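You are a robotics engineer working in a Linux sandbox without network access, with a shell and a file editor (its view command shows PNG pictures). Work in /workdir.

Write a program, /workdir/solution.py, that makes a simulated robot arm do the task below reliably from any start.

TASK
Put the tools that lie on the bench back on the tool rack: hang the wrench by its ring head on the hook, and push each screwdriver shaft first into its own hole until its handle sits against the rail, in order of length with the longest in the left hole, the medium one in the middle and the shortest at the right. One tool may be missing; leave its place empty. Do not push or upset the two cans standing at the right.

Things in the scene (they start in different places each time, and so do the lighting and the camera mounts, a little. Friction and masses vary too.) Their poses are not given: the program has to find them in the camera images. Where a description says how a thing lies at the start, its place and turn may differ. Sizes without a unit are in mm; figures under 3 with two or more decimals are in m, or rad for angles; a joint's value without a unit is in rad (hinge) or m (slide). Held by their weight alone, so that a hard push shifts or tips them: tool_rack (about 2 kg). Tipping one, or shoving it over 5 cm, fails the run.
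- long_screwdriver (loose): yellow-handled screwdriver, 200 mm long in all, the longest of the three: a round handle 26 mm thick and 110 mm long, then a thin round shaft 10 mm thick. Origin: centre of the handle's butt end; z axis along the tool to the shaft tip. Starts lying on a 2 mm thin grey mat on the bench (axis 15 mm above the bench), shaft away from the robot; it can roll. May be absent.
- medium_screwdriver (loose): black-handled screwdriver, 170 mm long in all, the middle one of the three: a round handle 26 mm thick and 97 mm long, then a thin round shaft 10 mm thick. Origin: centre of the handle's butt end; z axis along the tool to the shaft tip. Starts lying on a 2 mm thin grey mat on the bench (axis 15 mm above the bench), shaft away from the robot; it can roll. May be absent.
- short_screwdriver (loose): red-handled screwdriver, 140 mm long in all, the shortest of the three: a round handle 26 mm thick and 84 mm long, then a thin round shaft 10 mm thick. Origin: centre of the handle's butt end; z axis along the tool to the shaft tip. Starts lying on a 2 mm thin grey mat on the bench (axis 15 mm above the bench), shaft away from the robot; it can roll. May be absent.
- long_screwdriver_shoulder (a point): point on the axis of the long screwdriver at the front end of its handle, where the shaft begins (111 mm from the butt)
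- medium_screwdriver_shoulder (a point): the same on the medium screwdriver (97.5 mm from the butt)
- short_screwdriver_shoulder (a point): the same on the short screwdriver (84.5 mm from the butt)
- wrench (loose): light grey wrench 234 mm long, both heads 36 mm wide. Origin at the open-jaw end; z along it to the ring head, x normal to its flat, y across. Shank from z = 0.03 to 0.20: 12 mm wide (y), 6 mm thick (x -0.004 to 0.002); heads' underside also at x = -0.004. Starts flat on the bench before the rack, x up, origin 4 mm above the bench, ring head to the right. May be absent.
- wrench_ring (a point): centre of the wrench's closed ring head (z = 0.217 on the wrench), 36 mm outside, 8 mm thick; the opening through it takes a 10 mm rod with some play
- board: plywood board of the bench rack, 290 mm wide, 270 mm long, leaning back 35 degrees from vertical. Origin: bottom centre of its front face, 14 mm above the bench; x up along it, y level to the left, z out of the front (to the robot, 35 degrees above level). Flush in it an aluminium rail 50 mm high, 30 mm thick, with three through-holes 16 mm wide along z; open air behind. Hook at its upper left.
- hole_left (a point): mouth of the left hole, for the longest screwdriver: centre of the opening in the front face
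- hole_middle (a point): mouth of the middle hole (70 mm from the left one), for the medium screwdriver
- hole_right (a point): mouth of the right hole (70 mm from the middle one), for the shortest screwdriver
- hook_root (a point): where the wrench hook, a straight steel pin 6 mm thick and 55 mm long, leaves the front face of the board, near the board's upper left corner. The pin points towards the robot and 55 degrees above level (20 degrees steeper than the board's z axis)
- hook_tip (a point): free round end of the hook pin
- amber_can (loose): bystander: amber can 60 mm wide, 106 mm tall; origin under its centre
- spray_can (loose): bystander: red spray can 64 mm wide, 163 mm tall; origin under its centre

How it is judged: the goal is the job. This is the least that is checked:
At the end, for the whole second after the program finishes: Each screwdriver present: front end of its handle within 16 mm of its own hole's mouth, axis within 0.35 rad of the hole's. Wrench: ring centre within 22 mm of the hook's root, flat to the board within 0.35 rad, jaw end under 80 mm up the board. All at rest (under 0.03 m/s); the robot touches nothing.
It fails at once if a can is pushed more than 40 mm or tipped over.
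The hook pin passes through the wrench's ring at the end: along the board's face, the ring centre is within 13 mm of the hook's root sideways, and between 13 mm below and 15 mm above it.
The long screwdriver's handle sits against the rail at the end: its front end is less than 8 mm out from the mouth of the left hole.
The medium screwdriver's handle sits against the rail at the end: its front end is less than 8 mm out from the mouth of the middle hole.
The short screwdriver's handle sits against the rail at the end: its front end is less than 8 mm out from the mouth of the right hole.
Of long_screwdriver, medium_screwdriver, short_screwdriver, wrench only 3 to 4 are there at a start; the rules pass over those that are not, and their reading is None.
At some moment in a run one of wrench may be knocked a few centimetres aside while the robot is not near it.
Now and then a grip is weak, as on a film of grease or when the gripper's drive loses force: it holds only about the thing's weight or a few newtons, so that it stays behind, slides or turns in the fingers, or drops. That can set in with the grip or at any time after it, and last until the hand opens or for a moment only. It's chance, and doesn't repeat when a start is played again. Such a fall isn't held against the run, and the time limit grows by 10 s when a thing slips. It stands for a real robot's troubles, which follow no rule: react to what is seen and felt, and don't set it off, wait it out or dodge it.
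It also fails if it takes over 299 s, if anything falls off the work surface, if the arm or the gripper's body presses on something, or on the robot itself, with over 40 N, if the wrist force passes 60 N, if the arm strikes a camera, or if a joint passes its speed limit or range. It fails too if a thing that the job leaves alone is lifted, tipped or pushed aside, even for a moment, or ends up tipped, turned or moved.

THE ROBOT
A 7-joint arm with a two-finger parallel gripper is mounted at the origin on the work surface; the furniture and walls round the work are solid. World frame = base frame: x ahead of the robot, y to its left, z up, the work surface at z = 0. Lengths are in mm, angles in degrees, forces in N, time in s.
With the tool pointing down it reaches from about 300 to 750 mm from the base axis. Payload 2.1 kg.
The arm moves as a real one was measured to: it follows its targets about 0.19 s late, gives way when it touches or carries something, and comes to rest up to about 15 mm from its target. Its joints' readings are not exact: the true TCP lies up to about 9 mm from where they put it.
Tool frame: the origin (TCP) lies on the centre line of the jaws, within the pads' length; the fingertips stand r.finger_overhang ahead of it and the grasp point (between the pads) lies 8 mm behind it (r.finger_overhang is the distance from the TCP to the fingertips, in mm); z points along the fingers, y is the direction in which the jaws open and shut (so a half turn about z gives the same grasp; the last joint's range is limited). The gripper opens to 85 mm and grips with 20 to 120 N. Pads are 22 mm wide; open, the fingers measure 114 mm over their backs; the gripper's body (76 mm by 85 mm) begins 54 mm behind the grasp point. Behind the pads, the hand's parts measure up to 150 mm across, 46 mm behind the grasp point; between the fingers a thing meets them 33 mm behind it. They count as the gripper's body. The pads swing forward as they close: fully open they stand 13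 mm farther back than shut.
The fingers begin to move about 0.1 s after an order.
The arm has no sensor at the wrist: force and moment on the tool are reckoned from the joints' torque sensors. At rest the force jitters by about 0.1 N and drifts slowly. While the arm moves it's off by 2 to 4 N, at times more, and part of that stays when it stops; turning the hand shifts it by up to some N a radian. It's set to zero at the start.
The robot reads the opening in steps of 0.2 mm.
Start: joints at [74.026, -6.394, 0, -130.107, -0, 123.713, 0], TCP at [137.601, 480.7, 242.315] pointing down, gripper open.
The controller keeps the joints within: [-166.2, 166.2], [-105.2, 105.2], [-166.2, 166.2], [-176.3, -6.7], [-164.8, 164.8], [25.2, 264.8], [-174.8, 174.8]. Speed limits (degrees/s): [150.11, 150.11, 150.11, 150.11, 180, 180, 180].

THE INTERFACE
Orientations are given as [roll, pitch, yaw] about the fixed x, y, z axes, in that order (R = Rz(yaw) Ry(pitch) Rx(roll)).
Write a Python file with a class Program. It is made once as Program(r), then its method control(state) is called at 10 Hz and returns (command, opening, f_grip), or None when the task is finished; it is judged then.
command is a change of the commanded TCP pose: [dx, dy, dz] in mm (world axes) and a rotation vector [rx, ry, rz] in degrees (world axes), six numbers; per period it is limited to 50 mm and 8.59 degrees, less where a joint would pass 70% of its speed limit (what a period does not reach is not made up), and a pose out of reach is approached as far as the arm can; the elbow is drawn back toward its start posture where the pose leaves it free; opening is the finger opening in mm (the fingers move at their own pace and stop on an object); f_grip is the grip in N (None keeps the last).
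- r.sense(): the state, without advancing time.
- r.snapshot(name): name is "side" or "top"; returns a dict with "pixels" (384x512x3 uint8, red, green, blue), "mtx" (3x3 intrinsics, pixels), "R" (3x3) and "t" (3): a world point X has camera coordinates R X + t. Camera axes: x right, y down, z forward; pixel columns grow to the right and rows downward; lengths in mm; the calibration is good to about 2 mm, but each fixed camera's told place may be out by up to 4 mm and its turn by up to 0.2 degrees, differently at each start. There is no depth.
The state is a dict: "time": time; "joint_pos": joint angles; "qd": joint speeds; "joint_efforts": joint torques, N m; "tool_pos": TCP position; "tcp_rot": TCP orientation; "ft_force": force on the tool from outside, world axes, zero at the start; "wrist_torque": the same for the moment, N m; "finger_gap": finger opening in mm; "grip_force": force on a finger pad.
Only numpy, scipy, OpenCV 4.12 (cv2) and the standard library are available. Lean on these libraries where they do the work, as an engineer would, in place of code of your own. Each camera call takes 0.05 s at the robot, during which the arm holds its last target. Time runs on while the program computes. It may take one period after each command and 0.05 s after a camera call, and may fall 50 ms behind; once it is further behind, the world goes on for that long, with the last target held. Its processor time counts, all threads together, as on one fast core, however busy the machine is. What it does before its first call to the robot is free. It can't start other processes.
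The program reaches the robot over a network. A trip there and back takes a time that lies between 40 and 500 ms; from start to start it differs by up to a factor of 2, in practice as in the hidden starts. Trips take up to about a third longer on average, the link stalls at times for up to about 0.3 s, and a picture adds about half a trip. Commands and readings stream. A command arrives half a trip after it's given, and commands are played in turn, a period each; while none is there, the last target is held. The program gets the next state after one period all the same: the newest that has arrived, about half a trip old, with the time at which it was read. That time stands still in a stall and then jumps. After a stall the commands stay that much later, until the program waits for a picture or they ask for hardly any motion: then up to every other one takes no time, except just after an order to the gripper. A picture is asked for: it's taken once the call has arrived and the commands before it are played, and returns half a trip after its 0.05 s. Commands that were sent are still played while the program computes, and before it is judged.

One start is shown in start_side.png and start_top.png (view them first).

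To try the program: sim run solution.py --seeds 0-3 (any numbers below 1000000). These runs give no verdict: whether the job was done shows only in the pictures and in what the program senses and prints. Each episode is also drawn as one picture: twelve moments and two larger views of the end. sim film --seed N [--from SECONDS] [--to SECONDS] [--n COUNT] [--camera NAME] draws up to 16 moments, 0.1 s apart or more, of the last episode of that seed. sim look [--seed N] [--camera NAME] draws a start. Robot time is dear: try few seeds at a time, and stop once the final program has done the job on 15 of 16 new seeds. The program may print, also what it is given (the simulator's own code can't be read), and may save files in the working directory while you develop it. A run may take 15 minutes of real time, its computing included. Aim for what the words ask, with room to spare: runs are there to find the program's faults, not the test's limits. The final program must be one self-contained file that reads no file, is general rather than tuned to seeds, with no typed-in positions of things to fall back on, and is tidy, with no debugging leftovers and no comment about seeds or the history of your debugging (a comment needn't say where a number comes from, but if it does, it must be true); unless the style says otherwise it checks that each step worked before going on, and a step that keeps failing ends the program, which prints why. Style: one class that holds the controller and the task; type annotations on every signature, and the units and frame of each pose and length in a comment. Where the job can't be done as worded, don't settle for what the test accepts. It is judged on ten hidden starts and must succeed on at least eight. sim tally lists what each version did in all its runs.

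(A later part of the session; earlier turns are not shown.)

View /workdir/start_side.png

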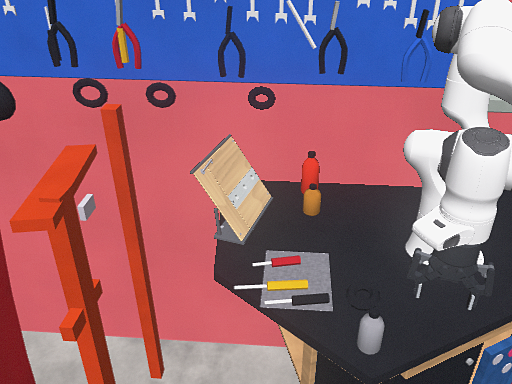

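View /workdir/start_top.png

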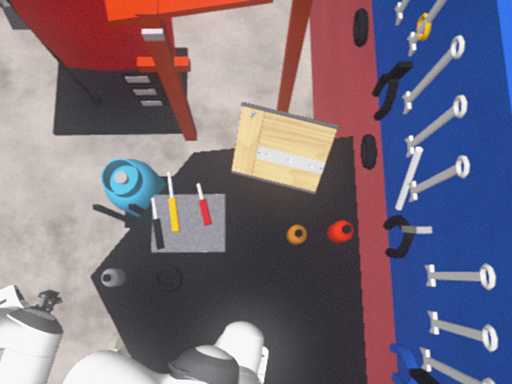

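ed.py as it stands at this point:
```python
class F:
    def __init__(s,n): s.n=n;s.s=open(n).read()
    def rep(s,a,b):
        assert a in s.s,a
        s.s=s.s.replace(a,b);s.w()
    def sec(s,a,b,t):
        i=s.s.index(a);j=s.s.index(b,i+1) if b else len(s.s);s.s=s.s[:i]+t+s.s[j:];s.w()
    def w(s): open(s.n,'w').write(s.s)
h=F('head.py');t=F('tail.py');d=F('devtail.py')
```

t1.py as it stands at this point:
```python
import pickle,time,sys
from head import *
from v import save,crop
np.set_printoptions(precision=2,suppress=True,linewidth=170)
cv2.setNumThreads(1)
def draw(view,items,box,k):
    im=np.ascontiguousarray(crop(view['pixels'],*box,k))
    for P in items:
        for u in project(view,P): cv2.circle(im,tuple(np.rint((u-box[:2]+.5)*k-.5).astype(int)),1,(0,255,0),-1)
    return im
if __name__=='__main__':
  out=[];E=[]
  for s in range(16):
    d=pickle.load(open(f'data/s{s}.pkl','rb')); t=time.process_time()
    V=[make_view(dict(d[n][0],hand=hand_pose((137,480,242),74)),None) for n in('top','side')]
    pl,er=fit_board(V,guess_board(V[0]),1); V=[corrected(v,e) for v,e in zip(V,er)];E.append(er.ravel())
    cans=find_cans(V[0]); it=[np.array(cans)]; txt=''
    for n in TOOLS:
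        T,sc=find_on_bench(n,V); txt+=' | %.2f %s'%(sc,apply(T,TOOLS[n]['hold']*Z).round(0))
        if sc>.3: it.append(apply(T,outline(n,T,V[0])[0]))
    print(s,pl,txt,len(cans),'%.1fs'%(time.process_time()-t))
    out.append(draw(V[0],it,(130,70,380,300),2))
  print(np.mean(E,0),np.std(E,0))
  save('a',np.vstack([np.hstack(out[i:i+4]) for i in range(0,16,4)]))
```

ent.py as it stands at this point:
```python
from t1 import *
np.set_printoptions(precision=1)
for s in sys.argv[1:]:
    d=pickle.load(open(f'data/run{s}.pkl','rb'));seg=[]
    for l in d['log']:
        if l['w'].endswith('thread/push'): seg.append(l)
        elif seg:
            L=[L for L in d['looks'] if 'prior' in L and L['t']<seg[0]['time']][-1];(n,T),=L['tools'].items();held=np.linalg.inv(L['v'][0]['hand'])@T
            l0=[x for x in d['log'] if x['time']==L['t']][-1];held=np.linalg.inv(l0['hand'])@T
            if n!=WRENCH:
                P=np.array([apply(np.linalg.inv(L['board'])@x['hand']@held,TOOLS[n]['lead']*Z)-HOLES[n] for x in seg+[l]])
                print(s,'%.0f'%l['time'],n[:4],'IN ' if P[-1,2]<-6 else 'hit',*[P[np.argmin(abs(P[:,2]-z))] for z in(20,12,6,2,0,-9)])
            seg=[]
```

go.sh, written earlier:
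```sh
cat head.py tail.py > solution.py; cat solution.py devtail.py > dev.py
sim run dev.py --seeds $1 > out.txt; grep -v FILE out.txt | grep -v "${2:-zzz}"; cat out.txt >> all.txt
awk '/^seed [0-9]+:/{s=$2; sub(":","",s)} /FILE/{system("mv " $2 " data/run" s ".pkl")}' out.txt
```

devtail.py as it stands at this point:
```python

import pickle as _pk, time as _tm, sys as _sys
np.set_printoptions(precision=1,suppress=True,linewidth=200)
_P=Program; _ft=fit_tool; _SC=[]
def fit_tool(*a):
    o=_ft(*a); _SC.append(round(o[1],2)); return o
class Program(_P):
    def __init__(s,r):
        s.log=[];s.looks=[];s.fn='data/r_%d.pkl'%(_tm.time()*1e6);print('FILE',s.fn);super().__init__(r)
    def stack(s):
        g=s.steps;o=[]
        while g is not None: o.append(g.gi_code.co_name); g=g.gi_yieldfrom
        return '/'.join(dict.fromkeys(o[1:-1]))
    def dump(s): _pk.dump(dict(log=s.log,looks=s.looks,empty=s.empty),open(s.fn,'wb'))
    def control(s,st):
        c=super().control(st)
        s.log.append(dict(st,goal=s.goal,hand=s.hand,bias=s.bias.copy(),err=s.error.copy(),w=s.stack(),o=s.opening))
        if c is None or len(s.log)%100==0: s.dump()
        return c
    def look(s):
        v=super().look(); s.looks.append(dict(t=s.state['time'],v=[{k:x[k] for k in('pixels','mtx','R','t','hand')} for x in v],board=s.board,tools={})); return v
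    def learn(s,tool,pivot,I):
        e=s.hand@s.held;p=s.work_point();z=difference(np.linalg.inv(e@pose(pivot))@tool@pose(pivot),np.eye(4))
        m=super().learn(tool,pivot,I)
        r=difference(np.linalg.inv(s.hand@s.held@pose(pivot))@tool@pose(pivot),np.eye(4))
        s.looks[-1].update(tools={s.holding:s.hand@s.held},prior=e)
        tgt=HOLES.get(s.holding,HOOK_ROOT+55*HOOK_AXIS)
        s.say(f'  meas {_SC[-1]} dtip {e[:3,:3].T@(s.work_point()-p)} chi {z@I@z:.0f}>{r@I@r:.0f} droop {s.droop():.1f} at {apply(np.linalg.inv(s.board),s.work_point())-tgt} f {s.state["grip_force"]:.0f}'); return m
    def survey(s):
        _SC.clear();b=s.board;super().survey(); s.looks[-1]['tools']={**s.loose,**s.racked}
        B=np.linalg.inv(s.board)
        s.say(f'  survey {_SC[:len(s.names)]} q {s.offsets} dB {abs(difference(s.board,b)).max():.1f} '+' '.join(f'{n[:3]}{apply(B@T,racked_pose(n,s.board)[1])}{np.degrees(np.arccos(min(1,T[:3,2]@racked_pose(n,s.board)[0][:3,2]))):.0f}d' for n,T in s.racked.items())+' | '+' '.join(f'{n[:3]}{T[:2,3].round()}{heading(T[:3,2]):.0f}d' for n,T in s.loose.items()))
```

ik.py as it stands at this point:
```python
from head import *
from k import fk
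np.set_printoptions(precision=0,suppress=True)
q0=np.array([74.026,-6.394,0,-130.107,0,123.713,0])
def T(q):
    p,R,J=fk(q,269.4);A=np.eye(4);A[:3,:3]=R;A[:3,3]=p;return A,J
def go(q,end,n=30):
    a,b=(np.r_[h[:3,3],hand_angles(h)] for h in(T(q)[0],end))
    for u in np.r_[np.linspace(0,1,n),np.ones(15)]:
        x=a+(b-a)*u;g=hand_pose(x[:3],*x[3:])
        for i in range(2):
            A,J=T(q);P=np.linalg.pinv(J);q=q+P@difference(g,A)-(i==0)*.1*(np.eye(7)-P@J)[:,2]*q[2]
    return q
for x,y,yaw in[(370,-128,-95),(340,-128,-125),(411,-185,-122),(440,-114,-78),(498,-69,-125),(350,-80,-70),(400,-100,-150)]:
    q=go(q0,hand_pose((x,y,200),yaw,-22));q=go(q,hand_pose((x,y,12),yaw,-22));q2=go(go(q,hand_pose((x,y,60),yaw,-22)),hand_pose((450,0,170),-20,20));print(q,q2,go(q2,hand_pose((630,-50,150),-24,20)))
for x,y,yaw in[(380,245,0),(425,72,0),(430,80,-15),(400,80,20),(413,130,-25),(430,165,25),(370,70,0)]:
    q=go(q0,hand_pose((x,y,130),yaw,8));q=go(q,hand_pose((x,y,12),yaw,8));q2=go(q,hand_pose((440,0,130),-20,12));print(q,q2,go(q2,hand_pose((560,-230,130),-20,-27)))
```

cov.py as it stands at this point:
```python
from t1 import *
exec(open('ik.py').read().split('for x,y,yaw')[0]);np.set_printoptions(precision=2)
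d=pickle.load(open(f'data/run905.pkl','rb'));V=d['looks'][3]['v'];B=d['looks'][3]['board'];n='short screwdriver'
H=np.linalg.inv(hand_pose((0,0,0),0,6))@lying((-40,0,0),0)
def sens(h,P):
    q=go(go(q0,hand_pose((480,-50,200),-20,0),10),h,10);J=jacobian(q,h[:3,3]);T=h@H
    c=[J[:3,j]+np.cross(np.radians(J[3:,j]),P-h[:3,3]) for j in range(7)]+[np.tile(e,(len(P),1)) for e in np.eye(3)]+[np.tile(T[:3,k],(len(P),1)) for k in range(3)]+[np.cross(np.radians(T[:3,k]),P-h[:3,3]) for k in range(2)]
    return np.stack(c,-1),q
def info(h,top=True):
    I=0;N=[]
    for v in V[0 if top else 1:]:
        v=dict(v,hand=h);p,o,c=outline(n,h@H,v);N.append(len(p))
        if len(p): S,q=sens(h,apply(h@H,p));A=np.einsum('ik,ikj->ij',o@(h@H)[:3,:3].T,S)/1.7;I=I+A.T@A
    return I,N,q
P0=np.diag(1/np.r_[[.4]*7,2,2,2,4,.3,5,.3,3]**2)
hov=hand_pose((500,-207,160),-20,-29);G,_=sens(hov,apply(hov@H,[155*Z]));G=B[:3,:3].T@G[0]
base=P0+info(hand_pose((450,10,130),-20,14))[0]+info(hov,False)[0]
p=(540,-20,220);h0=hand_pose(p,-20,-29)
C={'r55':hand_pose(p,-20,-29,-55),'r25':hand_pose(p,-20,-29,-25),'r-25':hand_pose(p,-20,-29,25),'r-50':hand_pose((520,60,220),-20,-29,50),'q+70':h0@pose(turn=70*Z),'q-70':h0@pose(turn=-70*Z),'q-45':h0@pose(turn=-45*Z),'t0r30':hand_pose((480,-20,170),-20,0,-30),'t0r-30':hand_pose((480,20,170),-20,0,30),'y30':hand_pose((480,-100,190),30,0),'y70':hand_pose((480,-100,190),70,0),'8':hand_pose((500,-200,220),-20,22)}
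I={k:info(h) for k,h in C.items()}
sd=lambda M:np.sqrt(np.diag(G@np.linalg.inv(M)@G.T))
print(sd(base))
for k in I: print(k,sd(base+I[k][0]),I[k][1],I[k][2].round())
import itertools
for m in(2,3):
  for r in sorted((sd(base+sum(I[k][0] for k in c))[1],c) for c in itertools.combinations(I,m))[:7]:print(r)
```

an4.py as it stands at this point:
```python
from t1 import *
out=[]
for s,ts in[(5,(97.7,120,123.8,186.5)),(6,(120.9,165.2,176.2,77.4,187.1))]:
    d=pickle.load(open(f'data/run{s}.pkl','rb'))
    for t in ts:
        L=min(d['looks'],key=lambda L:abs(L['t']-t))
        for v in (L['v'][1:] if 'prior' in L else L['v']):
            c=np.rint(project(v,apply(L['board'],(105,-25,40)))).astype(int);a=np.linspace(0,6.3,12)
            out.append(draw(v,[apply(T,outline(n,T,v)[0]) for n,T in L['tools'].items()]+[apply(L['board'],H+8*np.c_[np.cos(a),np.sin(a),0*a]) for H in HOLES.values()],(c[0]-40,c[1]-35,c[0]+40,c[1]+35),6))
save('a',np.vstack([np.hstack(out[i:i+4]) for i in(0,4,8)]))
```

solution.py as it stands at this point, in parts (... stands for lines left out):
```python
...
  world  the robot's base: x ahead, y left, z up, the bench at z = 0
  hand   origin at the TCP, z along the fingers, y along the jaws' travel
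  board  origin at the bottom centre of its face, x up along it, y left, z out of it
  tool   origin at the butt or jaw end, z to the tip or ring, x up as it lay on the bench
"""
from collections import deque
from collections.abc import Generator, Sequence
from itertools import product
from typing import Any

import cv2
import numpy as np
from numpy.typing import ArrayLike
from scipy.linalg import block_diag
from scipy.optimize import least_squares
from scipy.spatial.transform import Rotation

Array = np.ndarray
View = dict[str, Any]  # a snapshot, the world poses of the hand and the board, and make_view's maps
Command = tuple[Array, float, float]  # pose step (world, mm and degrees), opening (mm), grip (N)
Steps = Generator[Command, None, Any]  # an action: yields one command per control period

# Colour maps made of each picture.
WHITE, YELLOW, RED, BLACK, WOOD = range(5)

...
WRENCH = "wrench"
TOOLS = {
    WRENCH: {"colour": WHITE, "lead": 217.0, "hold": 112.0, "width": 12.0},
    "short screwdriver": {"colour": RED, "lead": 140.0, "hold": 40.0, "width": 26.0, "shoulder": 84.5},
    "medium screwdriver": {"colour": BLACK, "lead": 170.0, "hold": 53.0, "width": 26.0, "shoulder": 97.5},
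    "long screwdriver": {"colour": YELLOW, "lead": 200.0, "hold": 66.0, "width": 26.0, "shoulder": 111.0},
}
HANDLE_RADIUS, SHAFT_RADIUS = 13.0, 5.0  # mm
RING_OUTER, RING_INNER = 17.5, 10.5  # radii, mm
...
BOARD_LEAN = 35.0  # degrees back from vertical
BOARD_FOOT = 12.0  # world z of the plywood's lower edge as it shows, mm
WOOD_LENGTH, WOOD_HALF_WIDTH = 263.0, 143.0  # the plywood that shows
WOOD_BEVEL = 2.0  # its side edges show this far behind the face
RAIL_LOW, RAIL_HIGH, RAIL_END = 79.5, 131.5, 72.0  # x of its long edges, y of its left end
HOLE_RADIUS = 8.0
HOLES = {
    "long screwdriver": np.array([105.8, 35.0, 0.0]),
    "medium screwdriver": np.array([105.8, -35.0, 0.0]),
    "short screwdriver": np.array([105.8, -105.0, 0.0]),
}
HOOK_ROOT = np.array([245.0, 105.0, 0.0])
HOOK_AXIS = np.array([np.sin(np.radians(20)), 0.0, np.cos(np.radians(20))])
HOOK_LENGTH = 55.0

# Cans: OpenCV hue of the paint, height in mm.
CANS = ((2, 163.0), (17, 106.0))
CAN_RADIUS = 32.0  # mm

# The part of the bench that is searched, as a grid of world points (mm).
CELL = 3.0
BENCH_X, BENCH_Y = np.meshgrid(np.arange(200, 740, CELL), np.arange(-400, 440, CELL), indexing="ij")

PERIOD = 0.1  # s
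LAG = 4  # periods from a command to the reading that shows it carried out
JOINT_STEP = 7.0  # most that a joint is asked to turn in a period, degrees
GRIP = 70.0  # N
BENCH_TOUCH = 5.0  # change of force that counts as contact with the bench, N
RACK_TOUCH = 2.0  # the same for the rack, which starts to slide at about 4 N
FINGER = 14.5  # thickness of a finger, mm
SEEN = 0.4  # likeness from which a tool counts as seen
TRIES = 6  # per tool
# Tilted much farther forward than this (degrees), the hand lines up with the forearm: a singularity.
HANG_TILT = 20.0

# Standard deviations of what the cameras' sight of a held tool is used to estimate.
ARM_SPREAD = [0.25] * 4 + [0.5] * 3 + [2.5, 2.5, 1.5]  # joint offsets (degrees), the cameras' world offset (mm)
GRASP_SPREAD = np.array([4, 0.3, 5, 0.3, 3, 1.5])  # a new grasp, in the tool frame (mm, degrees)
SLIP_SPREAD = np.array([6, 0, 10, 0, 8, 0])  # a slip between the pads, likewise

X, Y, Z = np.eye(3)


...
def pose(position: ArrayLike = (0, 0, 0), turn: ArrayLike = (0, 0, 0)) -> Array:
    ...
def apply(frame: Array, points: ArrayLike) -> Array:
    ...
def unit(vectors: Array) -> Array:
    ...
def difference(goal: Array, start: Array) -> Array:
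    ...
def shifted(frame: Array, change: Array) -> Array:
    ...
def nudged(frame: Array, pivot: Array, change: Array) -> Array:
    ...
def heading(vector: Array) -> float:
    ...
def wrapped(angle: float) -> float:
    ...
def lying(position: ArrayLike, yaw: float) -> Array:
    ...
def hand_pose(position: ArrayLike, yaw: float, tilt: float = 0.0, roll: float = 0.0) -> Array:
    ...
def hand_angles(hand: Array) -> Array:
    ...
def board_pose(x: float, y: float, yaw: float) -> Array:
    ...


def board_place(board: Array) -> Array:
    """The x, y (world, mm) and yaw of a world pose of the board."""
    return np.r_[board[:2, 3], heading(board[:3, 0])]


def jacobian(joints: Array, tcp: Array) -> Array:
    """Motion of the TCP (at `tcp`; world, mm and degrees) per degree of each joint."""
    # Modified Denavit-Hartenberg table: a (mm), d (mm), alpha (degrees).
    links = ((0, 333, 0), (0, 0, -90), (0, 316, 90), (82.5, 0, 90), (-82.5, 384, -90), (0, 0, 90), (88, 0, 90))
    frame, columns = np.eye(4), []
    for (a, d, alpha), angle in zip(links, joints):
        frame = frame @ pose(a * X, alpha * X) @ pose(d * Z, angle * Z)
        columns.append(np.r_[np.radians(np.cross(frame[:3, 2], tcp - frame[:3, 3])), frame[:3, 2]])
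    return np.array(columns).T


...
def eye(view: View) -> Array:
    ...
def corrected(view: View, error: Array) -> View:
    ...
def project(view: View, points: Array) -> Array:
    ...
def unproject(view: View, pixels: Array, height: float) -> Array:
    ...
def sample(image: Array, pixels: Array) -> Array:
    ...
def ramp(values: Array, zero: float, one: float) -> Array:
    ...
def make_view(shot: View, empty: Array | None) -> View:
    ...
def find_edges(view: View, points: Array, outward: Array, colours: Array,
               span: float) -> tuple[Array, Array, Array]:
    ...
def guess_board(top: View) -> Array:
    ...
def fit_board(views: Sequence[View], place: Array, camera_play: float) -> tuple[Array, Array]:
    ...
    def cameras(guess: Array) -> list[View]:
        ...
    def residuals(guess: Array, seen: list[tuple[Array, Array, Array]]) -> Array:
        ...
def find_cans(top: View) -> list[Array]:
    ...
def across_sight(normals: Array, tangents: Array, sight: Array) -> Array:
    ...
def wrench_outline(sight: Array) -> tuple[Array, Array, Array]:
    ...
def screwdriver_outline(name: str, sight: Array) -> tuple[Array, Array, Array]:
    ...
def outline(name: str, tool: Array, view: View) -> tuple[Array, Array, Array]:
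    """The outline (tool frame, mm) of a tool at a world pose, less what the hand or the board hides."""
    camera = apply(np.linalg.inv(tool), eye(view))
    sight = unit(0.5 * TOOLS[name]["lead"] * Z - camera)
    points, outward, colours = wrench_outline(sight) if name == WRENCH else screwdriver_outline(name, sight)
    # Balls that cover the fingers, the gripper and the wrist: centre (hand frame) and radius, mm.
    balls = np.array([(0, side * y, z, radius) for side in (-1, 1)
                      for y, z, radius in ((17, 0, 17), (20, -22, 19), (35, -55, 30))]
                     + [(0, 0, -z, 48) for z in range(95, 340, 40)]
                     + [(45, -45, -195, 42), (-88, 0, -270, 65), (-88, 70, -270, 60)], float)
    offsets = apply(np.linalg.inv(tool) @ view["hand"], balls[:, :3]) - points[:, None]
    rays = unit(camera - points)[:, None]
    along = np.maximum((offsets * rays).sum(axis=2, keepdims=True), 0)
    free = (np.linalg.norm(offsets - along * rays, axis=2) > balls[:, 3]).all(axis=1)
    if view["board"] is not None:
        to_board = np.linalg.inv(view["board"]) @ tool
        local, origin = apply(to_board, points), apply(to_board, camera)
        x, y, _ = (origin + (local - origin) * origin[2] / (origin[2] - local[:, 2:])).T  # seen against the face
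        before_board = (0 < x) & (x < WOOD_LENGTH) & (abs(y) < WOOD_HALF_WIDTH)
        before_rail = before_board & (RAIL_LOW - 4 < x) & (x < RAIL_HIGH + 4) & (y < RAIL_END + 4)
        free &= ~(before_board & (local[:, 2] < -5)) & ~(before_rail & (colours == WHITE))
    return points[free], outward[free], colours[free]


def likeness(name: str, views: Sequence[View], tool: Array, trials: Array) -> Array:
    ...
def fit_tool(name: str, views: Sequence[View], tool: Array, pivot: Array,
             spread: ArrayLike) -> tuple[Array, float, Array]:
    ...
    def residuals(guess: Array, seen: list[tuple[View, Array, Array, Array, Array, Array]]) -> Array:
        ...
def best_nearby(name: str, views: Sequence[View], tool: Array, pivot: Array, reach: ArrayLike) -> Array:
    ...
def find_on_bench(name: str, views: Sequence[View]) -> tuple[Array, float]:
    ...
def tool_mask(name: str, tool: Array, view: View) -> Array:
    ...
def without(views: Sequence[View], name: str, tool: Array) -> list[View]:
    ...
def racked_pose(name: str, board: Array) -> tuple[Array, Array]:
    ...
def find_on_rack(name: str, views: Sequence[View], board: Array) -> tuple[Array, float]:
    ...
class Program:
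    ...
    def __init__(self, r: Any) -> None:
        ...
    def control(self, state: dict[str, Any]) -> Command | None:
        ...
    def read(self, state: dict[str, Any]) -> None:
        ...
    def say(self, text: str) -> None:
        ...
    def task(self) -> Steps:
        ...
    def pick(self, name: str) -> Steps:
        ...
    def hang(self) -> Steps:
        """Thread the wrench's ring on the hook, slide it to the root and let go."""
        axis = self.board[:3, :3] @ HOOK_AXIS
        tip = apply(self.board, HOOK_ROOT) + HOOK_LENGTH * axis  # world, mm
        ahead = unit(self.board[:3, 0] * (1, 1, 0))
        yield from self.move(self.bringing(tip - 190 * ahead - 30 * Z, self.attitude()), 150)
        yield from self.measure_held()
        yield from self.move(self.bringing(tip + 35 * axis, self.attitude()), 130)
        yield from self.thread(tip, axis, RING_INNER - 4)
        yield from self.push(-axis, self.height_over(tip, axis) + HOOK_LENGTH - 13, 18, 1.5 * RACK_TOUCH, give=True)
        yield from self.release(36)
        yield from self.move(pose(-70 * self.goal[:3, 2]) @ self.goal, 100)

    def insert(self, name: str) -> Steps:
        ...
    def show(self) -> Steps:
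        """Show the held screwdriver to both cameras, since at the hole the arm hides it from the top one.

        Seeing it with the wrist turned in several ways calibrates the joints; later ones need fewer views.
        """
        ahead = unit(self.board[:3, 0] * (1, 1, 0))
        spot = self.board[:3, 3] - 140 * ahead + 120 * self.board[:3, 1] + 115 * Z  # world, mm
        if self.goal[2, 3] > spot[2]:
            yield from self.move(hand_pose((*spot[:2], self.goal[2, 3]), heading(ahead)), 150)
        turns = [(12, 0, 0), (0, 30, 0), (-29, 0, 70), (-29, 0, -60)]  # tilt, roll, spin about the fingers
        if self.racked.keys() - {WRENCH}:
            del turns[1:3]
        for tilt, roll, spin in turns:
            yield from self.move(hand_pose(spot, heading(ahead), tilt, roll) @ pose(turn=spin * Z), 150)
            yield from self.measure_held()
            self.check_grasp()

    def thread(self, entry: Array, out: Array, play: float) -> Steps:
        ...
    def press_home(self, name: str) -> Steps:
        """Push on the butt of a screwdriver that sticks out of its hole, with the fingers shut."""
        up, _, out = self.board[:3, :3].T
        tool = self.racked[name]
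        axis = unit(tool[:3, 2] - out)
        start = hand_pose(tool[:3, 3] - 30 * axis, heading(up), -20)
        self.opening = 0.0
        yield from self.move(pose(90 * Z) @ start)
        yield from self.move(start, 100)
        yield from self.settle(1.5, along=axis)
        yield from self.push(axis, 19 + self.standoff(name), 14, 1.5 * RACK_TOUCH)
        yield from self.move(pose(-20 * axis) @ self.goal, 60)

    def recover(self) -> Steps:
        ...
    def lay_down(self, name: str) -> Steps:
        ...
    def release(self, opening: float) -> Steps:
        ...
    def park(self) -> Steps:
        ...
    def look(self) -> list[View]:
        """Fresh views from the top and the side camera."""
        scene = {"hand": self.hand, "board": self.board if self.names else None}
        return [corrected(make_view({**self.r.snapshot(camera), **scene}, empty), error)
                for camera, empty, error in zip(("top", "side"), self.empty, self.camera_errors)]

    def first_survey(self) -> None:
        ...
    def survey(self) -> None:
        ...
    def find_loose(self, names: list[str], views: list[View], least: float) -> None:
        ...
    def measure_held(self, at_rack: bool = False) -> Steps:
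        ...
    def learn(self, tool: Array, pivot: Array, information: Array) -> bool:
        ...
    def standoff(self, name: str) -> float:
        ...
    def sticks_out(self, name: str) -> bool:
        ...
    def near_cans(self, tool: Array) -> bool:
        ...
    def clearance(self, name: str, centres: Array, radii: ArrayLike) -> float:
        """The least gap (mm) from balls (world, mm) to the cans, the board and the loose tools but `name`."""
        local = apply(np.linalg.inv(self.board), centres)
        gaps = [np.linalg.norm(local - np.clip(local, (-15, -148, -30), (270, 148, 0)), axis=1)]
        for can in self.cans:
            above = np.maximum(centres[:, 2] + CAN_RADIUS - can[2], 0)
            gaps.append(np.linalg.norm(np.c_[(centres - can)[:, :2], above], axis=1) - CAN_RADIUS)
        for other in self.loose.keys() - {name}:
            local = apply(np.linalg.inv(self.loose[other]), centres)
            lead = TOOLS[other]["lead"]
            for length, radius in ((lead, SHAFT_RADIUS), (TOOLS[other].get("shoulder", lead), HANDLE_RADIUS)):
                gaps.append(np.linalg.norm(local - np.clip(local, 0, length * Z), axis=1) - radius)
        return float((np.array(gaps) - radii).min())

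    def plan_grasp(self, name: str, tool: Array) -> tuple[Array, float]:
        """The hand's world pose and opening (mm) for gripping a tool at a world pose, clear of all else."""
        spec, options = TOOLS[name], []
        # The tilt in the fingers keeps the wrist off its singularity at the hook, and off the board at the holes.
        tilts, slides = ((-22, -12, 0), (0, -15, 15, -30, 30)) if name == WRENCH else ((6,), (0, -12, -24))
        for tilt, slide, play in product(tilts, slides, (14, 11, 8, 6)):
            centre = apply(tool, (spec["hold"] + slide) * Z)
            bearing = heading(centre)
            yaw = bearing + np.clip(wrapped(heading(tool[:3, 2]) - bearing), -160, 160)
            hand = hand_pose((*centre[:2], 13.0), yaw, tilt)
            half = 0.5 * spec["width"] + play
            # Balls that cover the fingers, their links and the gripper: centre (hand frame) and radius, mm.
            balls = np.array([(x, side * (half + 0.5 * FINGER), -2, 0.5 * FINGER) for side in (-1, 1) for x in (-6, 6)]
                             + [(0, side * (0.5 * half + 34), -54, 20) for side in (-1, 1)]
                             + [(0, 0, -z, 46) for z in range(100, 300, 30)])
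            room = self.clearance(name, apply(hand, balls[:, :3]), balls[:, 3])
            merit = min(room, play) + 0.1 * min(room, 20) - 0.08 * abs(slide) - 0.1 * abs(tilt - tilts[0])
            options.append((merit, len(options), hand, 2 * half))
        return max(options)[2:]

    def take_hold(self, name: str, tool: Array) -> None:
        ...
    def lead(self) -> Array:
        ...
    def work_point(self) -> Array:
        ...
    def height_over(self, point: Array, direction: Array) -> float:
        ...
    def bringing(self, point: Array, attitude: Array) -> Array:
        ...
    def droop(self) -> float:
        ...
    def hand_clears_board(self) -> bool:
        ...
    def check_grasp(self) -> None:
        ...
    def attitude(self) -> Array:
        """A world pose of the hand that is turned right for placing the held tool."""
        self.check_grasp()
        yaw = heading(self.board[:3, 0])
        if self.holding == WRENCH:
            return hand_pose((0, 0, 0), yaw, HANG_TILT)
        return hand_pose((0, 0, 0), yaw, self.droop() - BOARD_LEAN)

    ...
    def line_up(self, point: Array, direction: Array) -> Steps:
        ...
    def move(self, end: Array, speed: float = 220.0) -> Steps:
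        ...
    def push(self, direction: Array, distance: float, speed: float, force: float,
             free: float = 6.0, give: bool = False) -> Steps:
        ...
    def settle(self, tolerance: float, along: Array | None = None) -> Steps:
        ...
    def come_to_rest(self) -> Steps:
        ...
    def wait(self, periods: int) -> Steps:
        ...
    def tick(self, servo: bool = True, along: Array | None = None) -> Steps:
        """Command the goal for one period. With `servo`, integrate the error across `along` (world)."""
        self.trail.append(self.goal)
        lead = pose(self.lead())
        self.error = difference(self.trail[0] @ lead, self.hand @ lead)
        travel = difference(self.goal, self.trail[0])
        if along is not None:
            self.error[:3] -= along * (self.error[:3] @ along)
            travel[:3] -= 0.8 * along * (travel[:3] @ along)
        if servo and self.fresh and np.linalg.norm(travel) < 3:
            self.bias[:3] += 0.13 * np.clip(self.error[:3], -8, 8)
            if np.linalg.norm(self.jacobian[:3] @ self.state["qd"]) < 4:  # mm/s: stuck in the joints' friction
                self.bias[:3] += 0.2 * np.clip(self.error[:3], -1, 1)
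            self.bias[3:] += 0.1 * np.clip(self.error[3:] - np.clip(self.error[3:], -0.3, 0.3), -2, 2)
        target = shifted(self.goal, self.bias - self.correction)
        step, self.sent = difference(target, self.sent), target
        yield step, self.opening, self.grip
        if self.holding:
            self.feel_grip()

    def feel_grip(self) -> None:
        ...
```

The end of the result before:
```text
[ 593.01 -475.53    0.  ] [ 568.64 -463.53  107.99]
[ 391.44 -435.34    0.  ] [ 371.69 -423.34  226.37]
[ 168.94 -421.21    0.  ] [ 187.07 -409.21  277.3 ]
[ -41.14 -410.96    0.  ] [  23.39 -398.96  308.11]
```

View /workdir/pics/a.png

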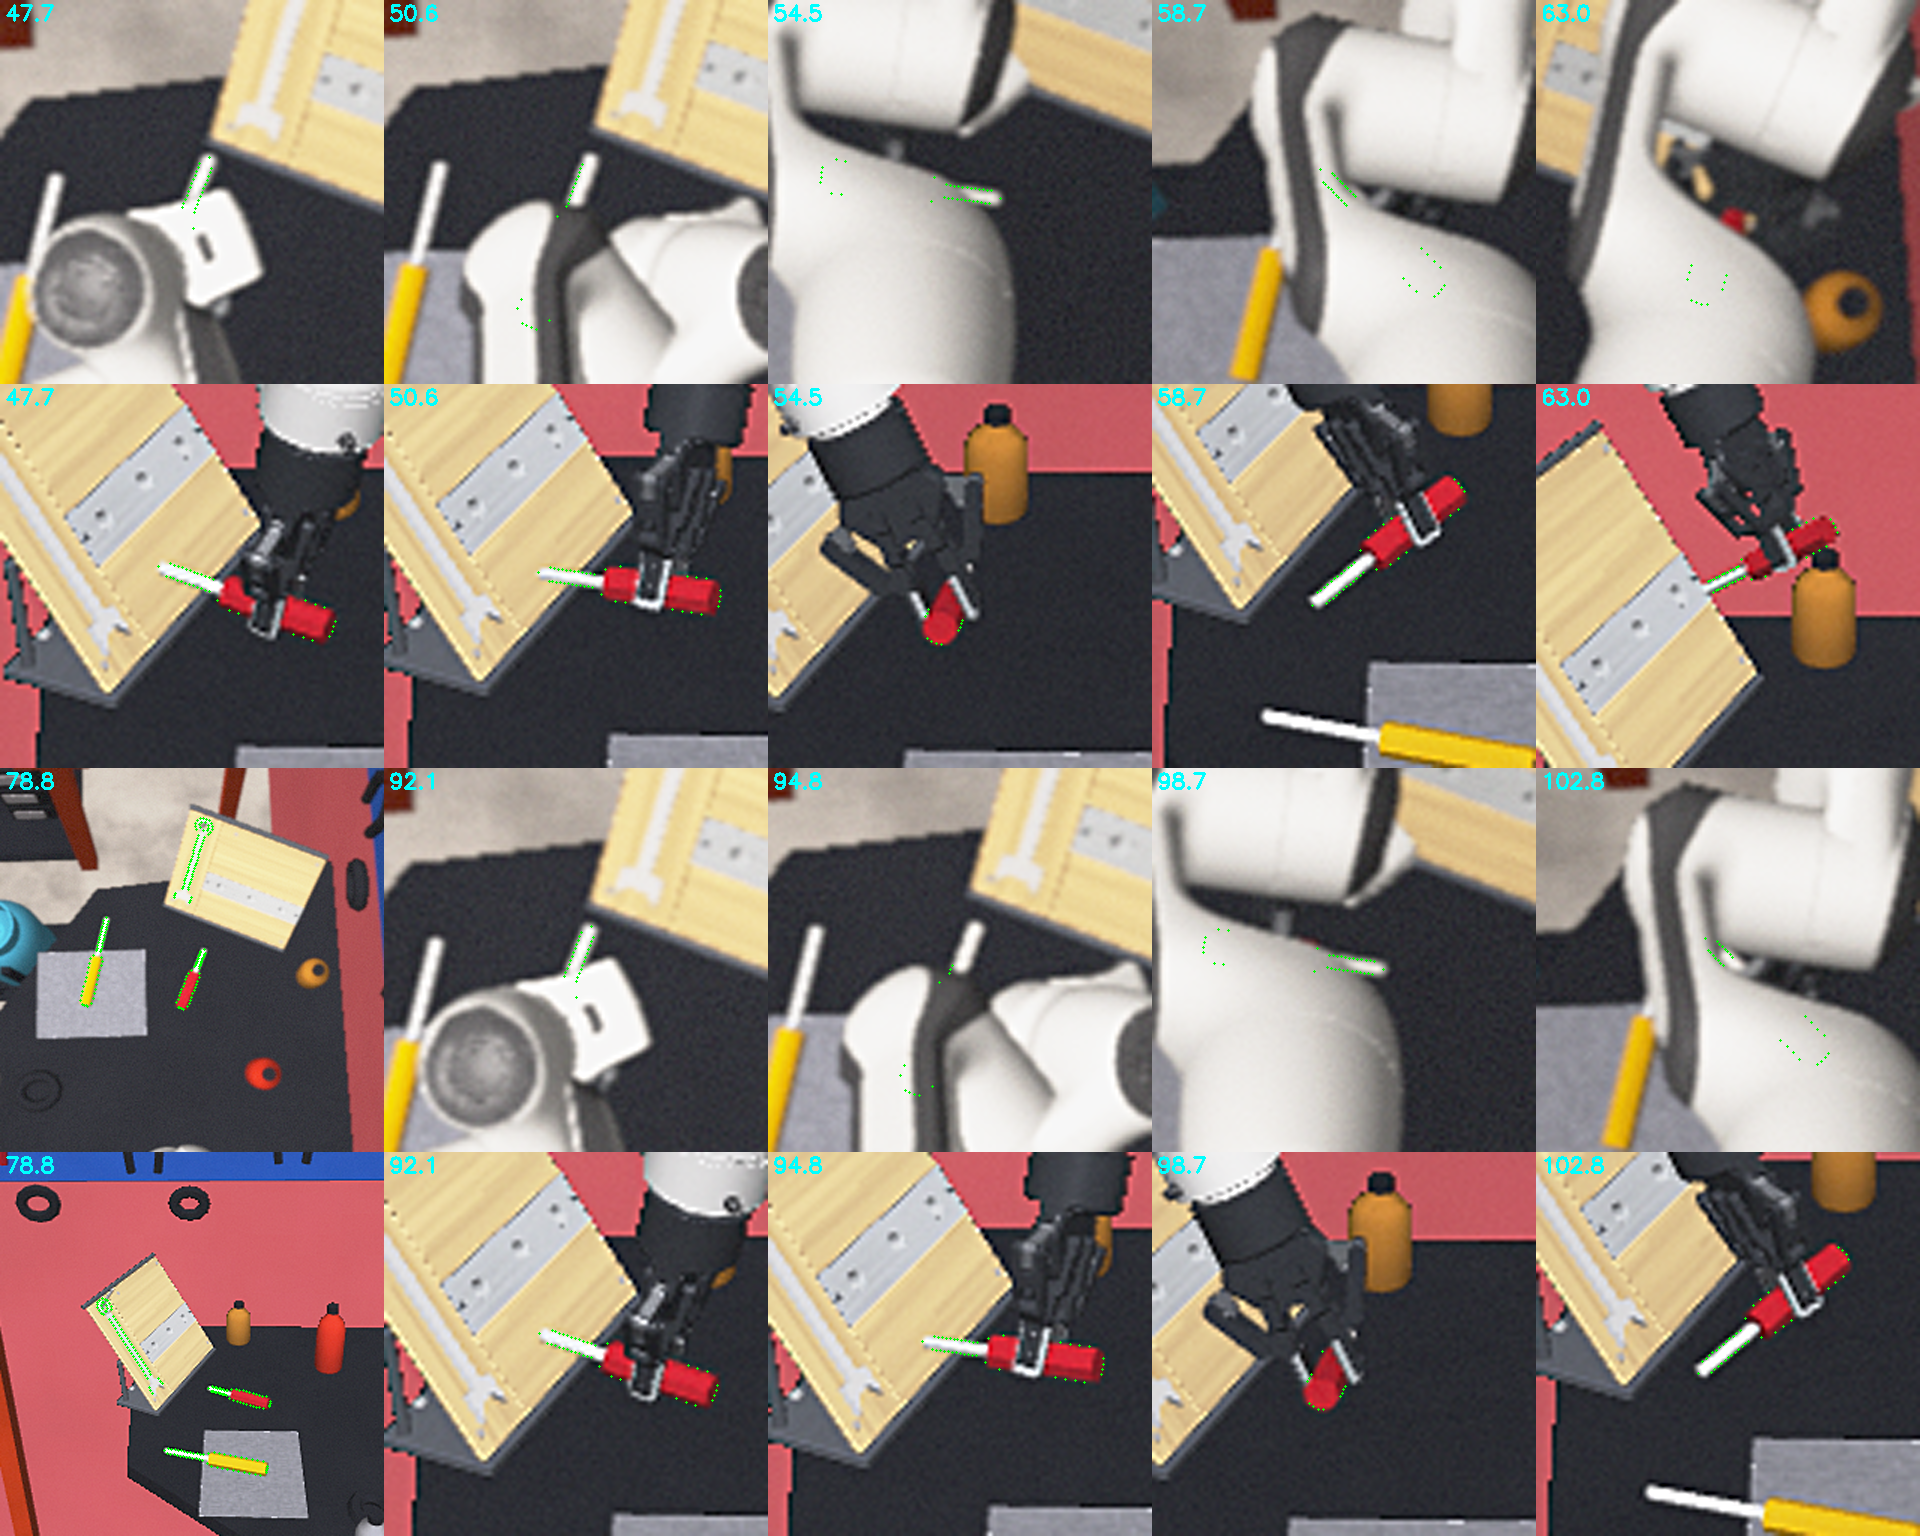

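```bash
cd /workdir; python3 - <<'E'
from ed import *
h.sec("def jacobian(","# ------",'''def link_frames(joints: Array) -> Array:
    """World poses of the arm's seven links, for joint angles in degrees."""
    # Modified Denavit-Hartenberg table: a (mm), d (mm), alpha (degrees).
    links = ((0, 333, 0), (0, 0, -90), (0, 316, 90), (82.5, 0, 90), (-82.5, 384, -90), (0, 0, 90), (88, 0, 90))
    steps = [pose(a * X, alpha * X) @ pose(d * Z, angle * Z) for (a, d, alpha), angle in zip(links, joints)]
    return np.array(list(accumulate(steps, np.matmul)))


def jacobian(joints: Array, point: Array) -> Array:
    """Motion of the hand at `point` (world, mm and degrees) per degree of each joint."""
    frames = link_frames(joints)
    return np.c_[np.radians(np.cross(frames[:, :3, 2], point - frames[:, :3, 3])), frames[:, :3, 2]].T


def hand_balls(hand: Array, opening: float) -> Array:
    """Balls that cover the gripper and the last link at a world pose: rows of centre (world) and radius, mm."""
    pad = 0.5 * (opening + FINGER)
    fingers = ((-6, pad, -2, 0.5 * FINGER), (6, pad, -2, 0.5 * FINGER), (0, pad + 2, -24, 11),
               (0, 0.25 * opening + 34, -54, 20))
    balls = np.array([(x, side * y, z, radius) for side in (-1, 1) for x, y, z, radius in fingers]
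                     + [(0, 0, -z, 44) for z in range(98, 310, 30)] + [(45, -45, -195, 38)])
    return np.c_[apply(hand, balls[:, :3]), balls[:, 3]]


def forearm_balls(joints: Array) -> Array:
    """Balls that cover the wrist and the forearm: rows of centre (world) and radius, mm."""
    balls = np.array([(0, 0, 0, 58), (0, 70, 0, 56), (0, 85, -55, 42), (0, 80, -100, 42), (0, 65, -150, 48),
                      (0, 25, -205, 62), (0, 0, -260, 62), (0, 0, -320, 65), (82, 0, -384, 100)])
    return np.c_[apply(link_frames(joints)[4], balls[:, :3]), balls[:, 3]]


''')
h.rep("from itertools import product","from itertools import accumulate, product")
h.sec("    # Balls that cover the fingers","    rays = unit(camera",'''    offsets = apply(np.linalg.inv(tool), view["arm"][:, :3]) - points[:, None]
''')
h.rep("> balls[:, 3]).all(axis=1)",'> view["arm"][:, 3] + 7).all(axis=1)')
h.rep("less what the hand or","less what the arm or")
h.rep("the world poses of the hand and the board,","the arm as balls, the board's world pose,")
t.rep('''        scene = {"hand": self.hand, ''','''        arm = np.vstack([hand_balls(self.hand, self.state["finger_gap"]), forearm_balls(self.state["joint_pos"])])
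        scene = {"arm": arm, ''')
t.sec("            half = 0.5 * spec","            merit =",'''            opening = spec["width"] + 2 * play
            balls = hand_balls(hand, opening)
            room = self.clearance(name, balls[:, :3], balls[:, 3])
''')
t.rep("hand, 2 * half))","hand, opening))")
t.rep("(270, 148, 0)), axis=1)]","(270, 148, 0)), axis=1), centres[:, 1] - WALL]")
t.rep("to the cans, the board and the loose tools but `name`","to the board, the wall, the cans and other loose tools")
h.rep("# The part of the bench","WALL = -355.0  # world y (mm) beyond which things hang on the workshop's right wall\n\n# The part of the bench")
d.rep("v=[{k:x[k] for k in('pixels','mtx','R','t','hand')} for x in v]","v=[dict({k:x[k] for k in('pixels','mtx','R','t','arm')},hand=s.hand) for x in v]")
E
cat > cov.py <<'E'
from t1 import *
import itertools
exec(open('ik.py').read().split('for x,y,yaw')[0]);np.set_printoptions(precision=2)
n='short screwdriver';H=np.linalg.inv(hand_pose((0,0,0),0,6))@lying((-40,0,0),0)
def sens(q,h,P):
    J=jacobian(q,h[:3,3]);T=h@H
    c=[J[:3,j]+np.cross(np.radians(J[3:,j]),P-h[:3,3]) for j in range(7)]+[np.tile(e,(len(P),1)) for e in np.eye(3)]+[np.tile(T[:3,k],(len(P),1)) for k in range(3)]+[np.cross(np.radians(T[:3,k]),P-h[:3,3]) for k in range(2)]
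    return np.stack(c,-1)
def info(h,top=True):
    I=0;N=[];q=go(go(q0,hand_pose((480,-50,200),-20,0),5),h,6)
    for v in V[0 if top else 1:]:
        v=dict(v,board=B,arm=np.vstack([hand_balls(h,24),forearm_balls(q)]));p,o,c=outline(n,h@H,v);N.append(len(p))
        if len(p): S=sens(q,h,apply(h@H,p));A=np.einsum('ik,ikj->ij',o@(h@H)[:3,:3].T,S)/1.7;I=I+A.T@A
    return I,N,q
P0=np.diag(1/np.r_[[.3]*4,.6,.6,.6,2.5,2.5,2,4,.3,5,.3,3]**2);R={};NN={}
for s in(0,1,3):
    d=pickle.load(open(f'data/run{s}.pkl','rb'));V=d['looks'][3]['v'];B=d['looks'][3]['board'];yaw=heading(B[:3,0])
    a=hand_pose((0,0,0),yaw,-29,-18);hov=pose(apply(B,HOLES[n]+30*Z)-apply(a@H,140*Z))@a
    Ih,N,q=info(hov);print(N,q,hand_balls(hov,24)[:,1].min());G=B[:3,:3].T@sens(q,hov,apply(hov@H,[170*Z]))[0];Ih=info(hov,False)[0]
    spot=B[:3,3]-140*unit(B[:3,0]*(1,1,0))+120*B[:3,1]+115*Z
    I={k:info(hand_pose(spot,yaw,k[0],k[1])@pose(turn=k[2]*Z)) for k in [(12,0,0),(12,30,0),(12,-30,0),(5,35,0),(5,-30,0),(0,-40,0),(-15,45,0),(-15,-45,0),(-29,-25,0),(-29,-35,0),(-29,35,0),(-29,50,0),(-29,-25,45),(-29,-25,-45),(-29,25,-60),(-29,0,-60),(-29,30,-45),(-29,-20,60)]}
    for k in I:NN.setdefault(k,[]).append(I[k][1])
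    for m in(1,2,3):
        for c in itertools.combinations(I,m):R.setdefault(c,[]).append(np.sqrt((G@np.linalg.inv(P0+Ih+sum(I[k][0] for k in c))@G.T)[1,1]))
for k in NN:print(k,NN[k],I[k][2].round(),np.array(R[k,]))
for m in(2,3):
    for r in sorted((round(max(v),2),c) for c,v in R.items() if len(c)==m)[:10]:print(r)
E
OMP_NUM_THREADS=1 python3 cov.py
```

```text
[2, 34] [ -9.93  25.89  -8.17 -97.4  -11.26  92.57   5.31] -245.9229947288539
[8, 39] [  -6.01   24.03   -7.51 -100.73  -16.88   96.66   -2.33] -224.35745103516007
[8, 39] [  -9.6    23.04   -8.35 -102.24  -16.06   96.77   -1.23] -258.9626279915885
(12, 0, 0) [[27, 40], [27, 40], [28, 39]] [   5.  -10.   -3. -158.  -12.  160.   27.] [2.41 2.33 2.32]
(12, 30, 0) [[26, 43], [28, 44], [29, 45]] [   7.   -8.  -13. -156.   61.  150.  -48.] [2.05 2.04 1.96]
(12, -30, 0) [[39, 13], [38, 25], [38, 21]] [  14.    1.    1. -143.  -42.  129.   65.] [2.18 2.26 2.22]
(5, 35, 0) [[27, 46], [26, 48], [28, 48]] [   0.   -5.  -12. -152.   57.  139.  -45.] [1.85 1.84 1.78]
(5, -30, 0) [[38, 22], [37, 22], [36, 28]] [  15.    3.   -0. -139.  -35.  125.   56.] [1.93 2.   1.95]
(0, -40, 0) [[38, 8], [38, 6], [39, 7]] [  18.   11.   -0. -131.  -35.  112.   56.] [1.7  1.9  1.79]
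(-15, 45, 0) [[31, 46], [33, 47], [33, 47]] [ -10.    8.  -10. -138.   51.  115.  -34.] [1.52 1.5  1.43]
(-15, -45, 0) [[39, 8], [39, 6], [39, 8]] [  19.   20.   -1. -119.  -29.   99.   42.] [1.32 1.46 1.33]
(-29, -25, 0) [[2, 14], [6, 31], [5, 25]] [  11.   20.   -3. -114.  -11.   98.   22.] [2.33 2.14 2.06]
(-29, -35, 0) [[5, 12], [14, 27], [15, 24]] [  14.   23.   -2. -112.  -18.   94.   26.] [1.45 1.43 1.28]
(-29, 35, 0) [[12, 46], [6, 47], [8, 46]] [  -9.   14.   -8. -128.   38.  107.  -15.] [1.74 1.9  1.73]
(-29, 50, 0) [[14, 46], [19, 47], [19, 46]] [ -14.   16.  -10. -130.   50.  102.  -25.] [1.65 1.66 1.56]
(-29, -25, 45) [[30, 11], [30, 8], [30, 8]] [  11.   20.   -3. -114.  -11.   98.   67.] [1.29 1.23 1.24]
(-29, -25, -45) [[0, 39], [8, 39], [8, 39]] [  11.   20.   -3. -114.  -11.   98.  -23.] [4.15 2.45 2.42]
(-29, 25, -60) [[28, 47], [14, 44], [19, 45]] [  -3.   13.  -10. -126.   30.  108.  -69.] [2.75 3.26 3.05]
(-29, 0, -60) [[0, 41], [0, 39], [0, 41]] [   3.   14.   -6. -121.    8.  107.  -51.] [4.17 4.13 3.96]
(-29, 30, -45) [[31, 47], [24, 47], [28, 48]] [  -6.   13.  -10. -127.   34.  107.  -57.] [2.18 2.54 2.35]
(-29, -20, 60) [[30, 10], [32, 8], [32, 8]] [   9.   19.   -3. -116.   -8.  100.   80.] [1.37 1.3  1.32]
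(np.float64(0.83), ((-29, -25, 45), (-29, 25, -60)))
(np.float64(0.86), ((-15, -45, 0), (-29, 50, 0)))
(np.float64(0.87), ((-29, -25, 45), (-29, 30, -45)))
(np.float64(0.87), ((-15, 45, 0), (-15, -45, 0)))
(np.float64(0.89), ((0, -40, 0), (-29, 50, 0)))
(np.float64(0.89), ((5, -30, 0), (-29, 30, -45)))
(np.float64(0.91), ((-29, 25, -60), (-29, -20, 60)))
(np.float64(0.91), ((0, -40, 0), (-15, 45, 0)))
(np.float64(0.93), ((-15, -45, 0), (-29, 30, -45)))
(np.float64(0.93), ((5, -30, 0), (-15, 45, 0)))
(np.float64(0.68), ((5, -30, 0), (-29, -25, 45), (-29, 25, -60)))
(np.float64(0.68), ((5, -30, 0), (-29, -25, 45), (-29, 30, -45)))
(np.float64(0.69), ((5, -30, 0), (-29, 30, -45), (-29, -20, 60)))
(np.float64(0.69), ((12, -30, 0), (-29, -25, 45), (-29, 30, -45)))
(np.float64(0.7), ((0, -40, 0), (-29, -25, 45), (-29, 25, -60)))
(np.float64(0.7), ((5, -30, 0), (-29, 25, -60), (-29, -20, 60)))
(np.float64(0.7), ((12, -30, 0), (-29, -25, 45), (-29, 25, -60)))
(np.float64(0.71), ((0, -40, 0), (-29, -25, 45), (-29, 30, -45)))
(np.float64(0.71), ((12, -30, 0), (-29, 30, -45), (-29, -20, 60)))
(np.float64(0.72), ((-15, -45, 0), (-29, -25, 45), (-29, 25, -60)))
```

```bash
cd /workdir; python3 - <<'E'
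from ed import *
t.sec("        turns = [(12, 0, 0)","            yield from self.measure_held()\n            self.check",'''        turns = [(12, 0), (-15, 40), (-15, -40)]  # tilt and roll, degrees
        if self.racked.keys() - {WRENCH}:
            del turns[1]
        for tilt, roll in turns:
            yield from self.move(hand_pose(spot, heading(ahead), tilt, roll), 150)
''')
t.rep("yaw, self.droop() - BOARD_LEAN)","yaw, self.droop() - BOARD_LEAN, ROLLS[self.holding])")
t.rep("start = hand_pose(tool[:3, 3] - 30 * axis, heading(up), -20)","start = hand_pose(tool[:3, 3] - 30 * axis, heading(up), -20, ROLLS[name])")
h.rep("HANG_TILT = 20.0\n",'''HANG_TILT = 20.0
# Roll of the hand about each screwdriver at its hole (degrees), which keeps the wrist off the wall.
ROLLS = {"long screwdriver": 0.0, "medium screwdriver": -9.0, "short screwdriver": -18.0}
''')
h.rep("FINGER = 14.5","COLLISION = 22.0  # force that stops any motion, N\nFINGER = 14.5")
t.rep('''        yield step, self.opening, self.grip
''','''        force_before = np.linalg.norm(self.state["ft_force"])
        yield step, self.opening, self.grip
        if np.linalg.norm(self.state["ft_force"]) > COLLISION >= force_before:
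            self.goal, self.bias = self.hand, np.zeros(6)
            raise RuntimeError("the arm ran into something")
''')
E
time bash go.sh 0 meas; bash go.sh 2 meas; python3 ent.py 0 2; grep meas out.txt
```

```text
seed 0: ran (178.1 s, 5.22 s of it while the program computed)
  peaks (forces smoothed over 0.04 s; joint_speed as a share of its limit): {'wrist_N': 14.82, 'joint_speed': 0.4}
  printed:
      0.0 s  On the bench: wrench, short screwdriver, medium screwdriver, long screwdriver.
     34.9 s    survey [0.95, 0.06, 0.08, 0.06] q [ 0.2  0.1  0.3 -0.   0.5 -0.2  0.3  1.6 -0.8  0.2] dB 0.0 wre[241.3 105.4   4.8]0d | lon[371. 137.]26d sho[403.  69.]7d med[339. 249.]-0d
     75.5 s    survey [0.94, 0.8, 0.14, 0.06] q [ 0.2 -0.   0.3  0.1  0.9 -0.6 -0.  -0.1  1.1  1.2] dB 0.6 wre[241.8 104.9   5.6]8d sho[ 102.2 -105.     3.1]12d | lon[371. 137.]26d med[339. 248.]-0d
    112.2 s    survey [0.93, 0.79, 0.67, 0.06] q [ 0.1  0.   0.3  0.1  0.9 -0.6 -0.1 -0.2  1.5  1.1] dB 0.0 wre[242.2 105.    5.8]8d sho[ 103.2 -105.     3.8]12d med[102.1 -34.9   4.9]12d | lon[371. 137.]26d
    125.3 s  long screwdriver: it has slipped too far in the fingers
    136.0 s    survey [0.93, 0.79, 0.67, 0.06] q [ 0.1  0.   0.3  0.1  0.9 -0.6 -0.  -0.2  1.6  1.1] dB 0.0 wre[242.2 105.    5.8]8d sho[ 103.2 -104.9    4. ]12d med[102.  -34.9   4.9]12d | lon[371.  -6.]-25d
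    176.2 s    survey [0.94, 0.79, 0.65, 0.68] q [ 0.1  0.   0.3  0.1  0.9 -0.6 -0.1 -0.2  1.3  1.3] dB 0.0 wre[241.9 105.    5.7]8d sho[ 103.2 -104.8    4.1]12d med[102.1 -34.9   5. ]12d lon[101.2  35.8   5.1]12d | 
    176.2 s  On the rack: wrench, short screwdriver, medium screwdriver, long screwdriver.
seed 0 drawn, picture: /workdir/pics/film_26_0.png
1 run
seed 2: ran (113.14 s, 2.92 s of it while the program computed)
  peaks (forces smoothed over 0.04 s; joint_speed as a share of its limit): {'wrist_N': 8.62, 'joint_speed': 0.4}
  printed:
      0.0 s  On the bench: wrench, short screwdriver, long screwdriver.
     34.0 s    survey [0.95, 0.06, 0.06] q [ 0.2  0.   0.3 -0.   0.5 -0.   0.3  2.8 -0.3 -0. ] dB 0.0 wre[241.8 105.4   5.3]2d | lon[384. 173.]-14d sho[378. 251.]-8d
     74.6 s    survey [0.94, 0.73, 0.06] q [ 0.2 -0.1  0.3  0.1  1.  -0.8 -0.   2.1  2.1  0.3] dB 0.0 wre[241.9 105.5   5.4]2d sho[ 102.2 -104.9    3.6]12d | lon[384. 173.]-14d
    111.3 s    survey [0.94, 0.73, 0.83] q [ 0.1 -0.1  0.4  0.1  0.9 -0.7 -0.2  2.3  2.1  0.3] dB 0.7 wre[241.1 105.8   6.3]2d sho[ 102.3 -105.1    3.3]12d lon[101.6  36.    5.1]13d | 
    111.3 s  On the rack: wrench, short screwdriver, long screwdriver.
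seed 2 drawn, picture: /workdir/pics/film_27_2.png
1 run
0 65 shor IN  [-0.1 -0.4 20.6] [ 0.3 -0.2 12.5] [ 0.4 -0.3  5.3] [ 0.4 -0.4  2.6] [ 0.4 -0.4 -0.3] [ 0.5 -0.4 -9.3]
0 101 medi IN  [-0.2 -0.3 20.6] [ 0.2 -0.  12.2] [ 0.3 -0.   6.2] [0.3 0.  1.8] [0.3 0.  0.3] [ 0.4  0.1 -8.8]
0 165 long IN  [ 0.2 -0.2 19.6] [ 0.1 -0.1 12.5] [ 0.2 -0.   5.6] [ 0.3 -0.   1.5] [ 0.3 -0.   0.3] [ 0.3 -0.  -9.2]
2 65 shor IN  [-0.1 -0.4 20.4] [ 0.2 -0.3 12.3] [ 0.3 -0.4  6. ] [ 0.4 -0.5  2.1] [ 0.4 -0.5  0.7] [ 0.5 -0.6 -9.1]
2 100 long IN  [-0.2 -0.2 19.4] [ 0.1 -0.1 11.4] [ 0.2 -0.1  6.2] [ 0.2 -0.   2.3] [ 0.2 -0.  -0.3] [ 0.2 -0.  -8.5]
     17.5 s    meas 0.97 dtip [-3.3 -3.3 10.3] chi 1051>0 droop -12.4 at [-134.1    1.7  125. ] f 68
     20.8 s    meas 0.94 dtip [-0.4 -2.8 -1.1] chi 134>1 droop -12.9 at [ 1.2 -0.2 26.7] f 68
     26.7 s    meas 0.91 dtip [ 0.1 -0.1 -0.1] chi 1>1 droop -12.8 at [ -4.9   0.6 -13.1] f 68
     47.4 s    meas 0.89 dtip [ 3.2 -0.3 -0.7] chi 60>0 droop 6.0 at [-31.7 228.9 103.7] f 69
     50.6 s    meas 0.84 dtip [-1.9 -6.  -1. ] chi 237>2 droop 6.3 at [-69.9 231.4  90.5] f 69
     54.9 s    meas 0.94 dtip [ 0.5 -0.9  0.2] chi 14>3 droop 6.0 at [-69.7 221.4  86.6] f 69
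     59.5 s    meas 0.98 dtip [-1.1 -1.2  0.3] chi 21>1 droop 6.0 at [-6.   2.1 32.1] f 69
     65.2 s    meas 0.97 dtip [ 0.1 -0.1  0.2] chi 1>1 droop 6.0 at [  0.6  -0.4 -14.4] f 69
     68.4 s    meas 0.96 dtip [-0. -0.  0.] chi 0>0 droop 6.0 at [ -0.9  -1.9 -54.1] f 69
     87.3 s    meas 0.91 dtip [ 3.  -1.5 -0.1] chi 49>1 droop 5.9 at [-9.7 89.6 78.3] f 69
     90.9 s    meas 0.91 dtip [ 0.  -0.   0.2] chi 2>0 droop 6.0 at [-59.9  78.6  53.9] f 69
     94.8 s    meas 0.91 dtip [ 0.2  0.2 -0.4] chi 3>1 droop 6.1 at [-5.3 -0.3 32.8] f 69
    100.6 s    meas 0.94 dtip [-0.1 -0.   0. ] chi 2>1 droop 6.2 at [  0.2   0.1 -14.4] f 69
    105.3 s    meas 0.94 dtip [ 0.1  0.  -0.1] chi 0>0 droop 6.2 at [ -2.3  -0.  -87.3] f 69

real	5m5.662s
user	0m0.035s
sys	0m0.024s
```

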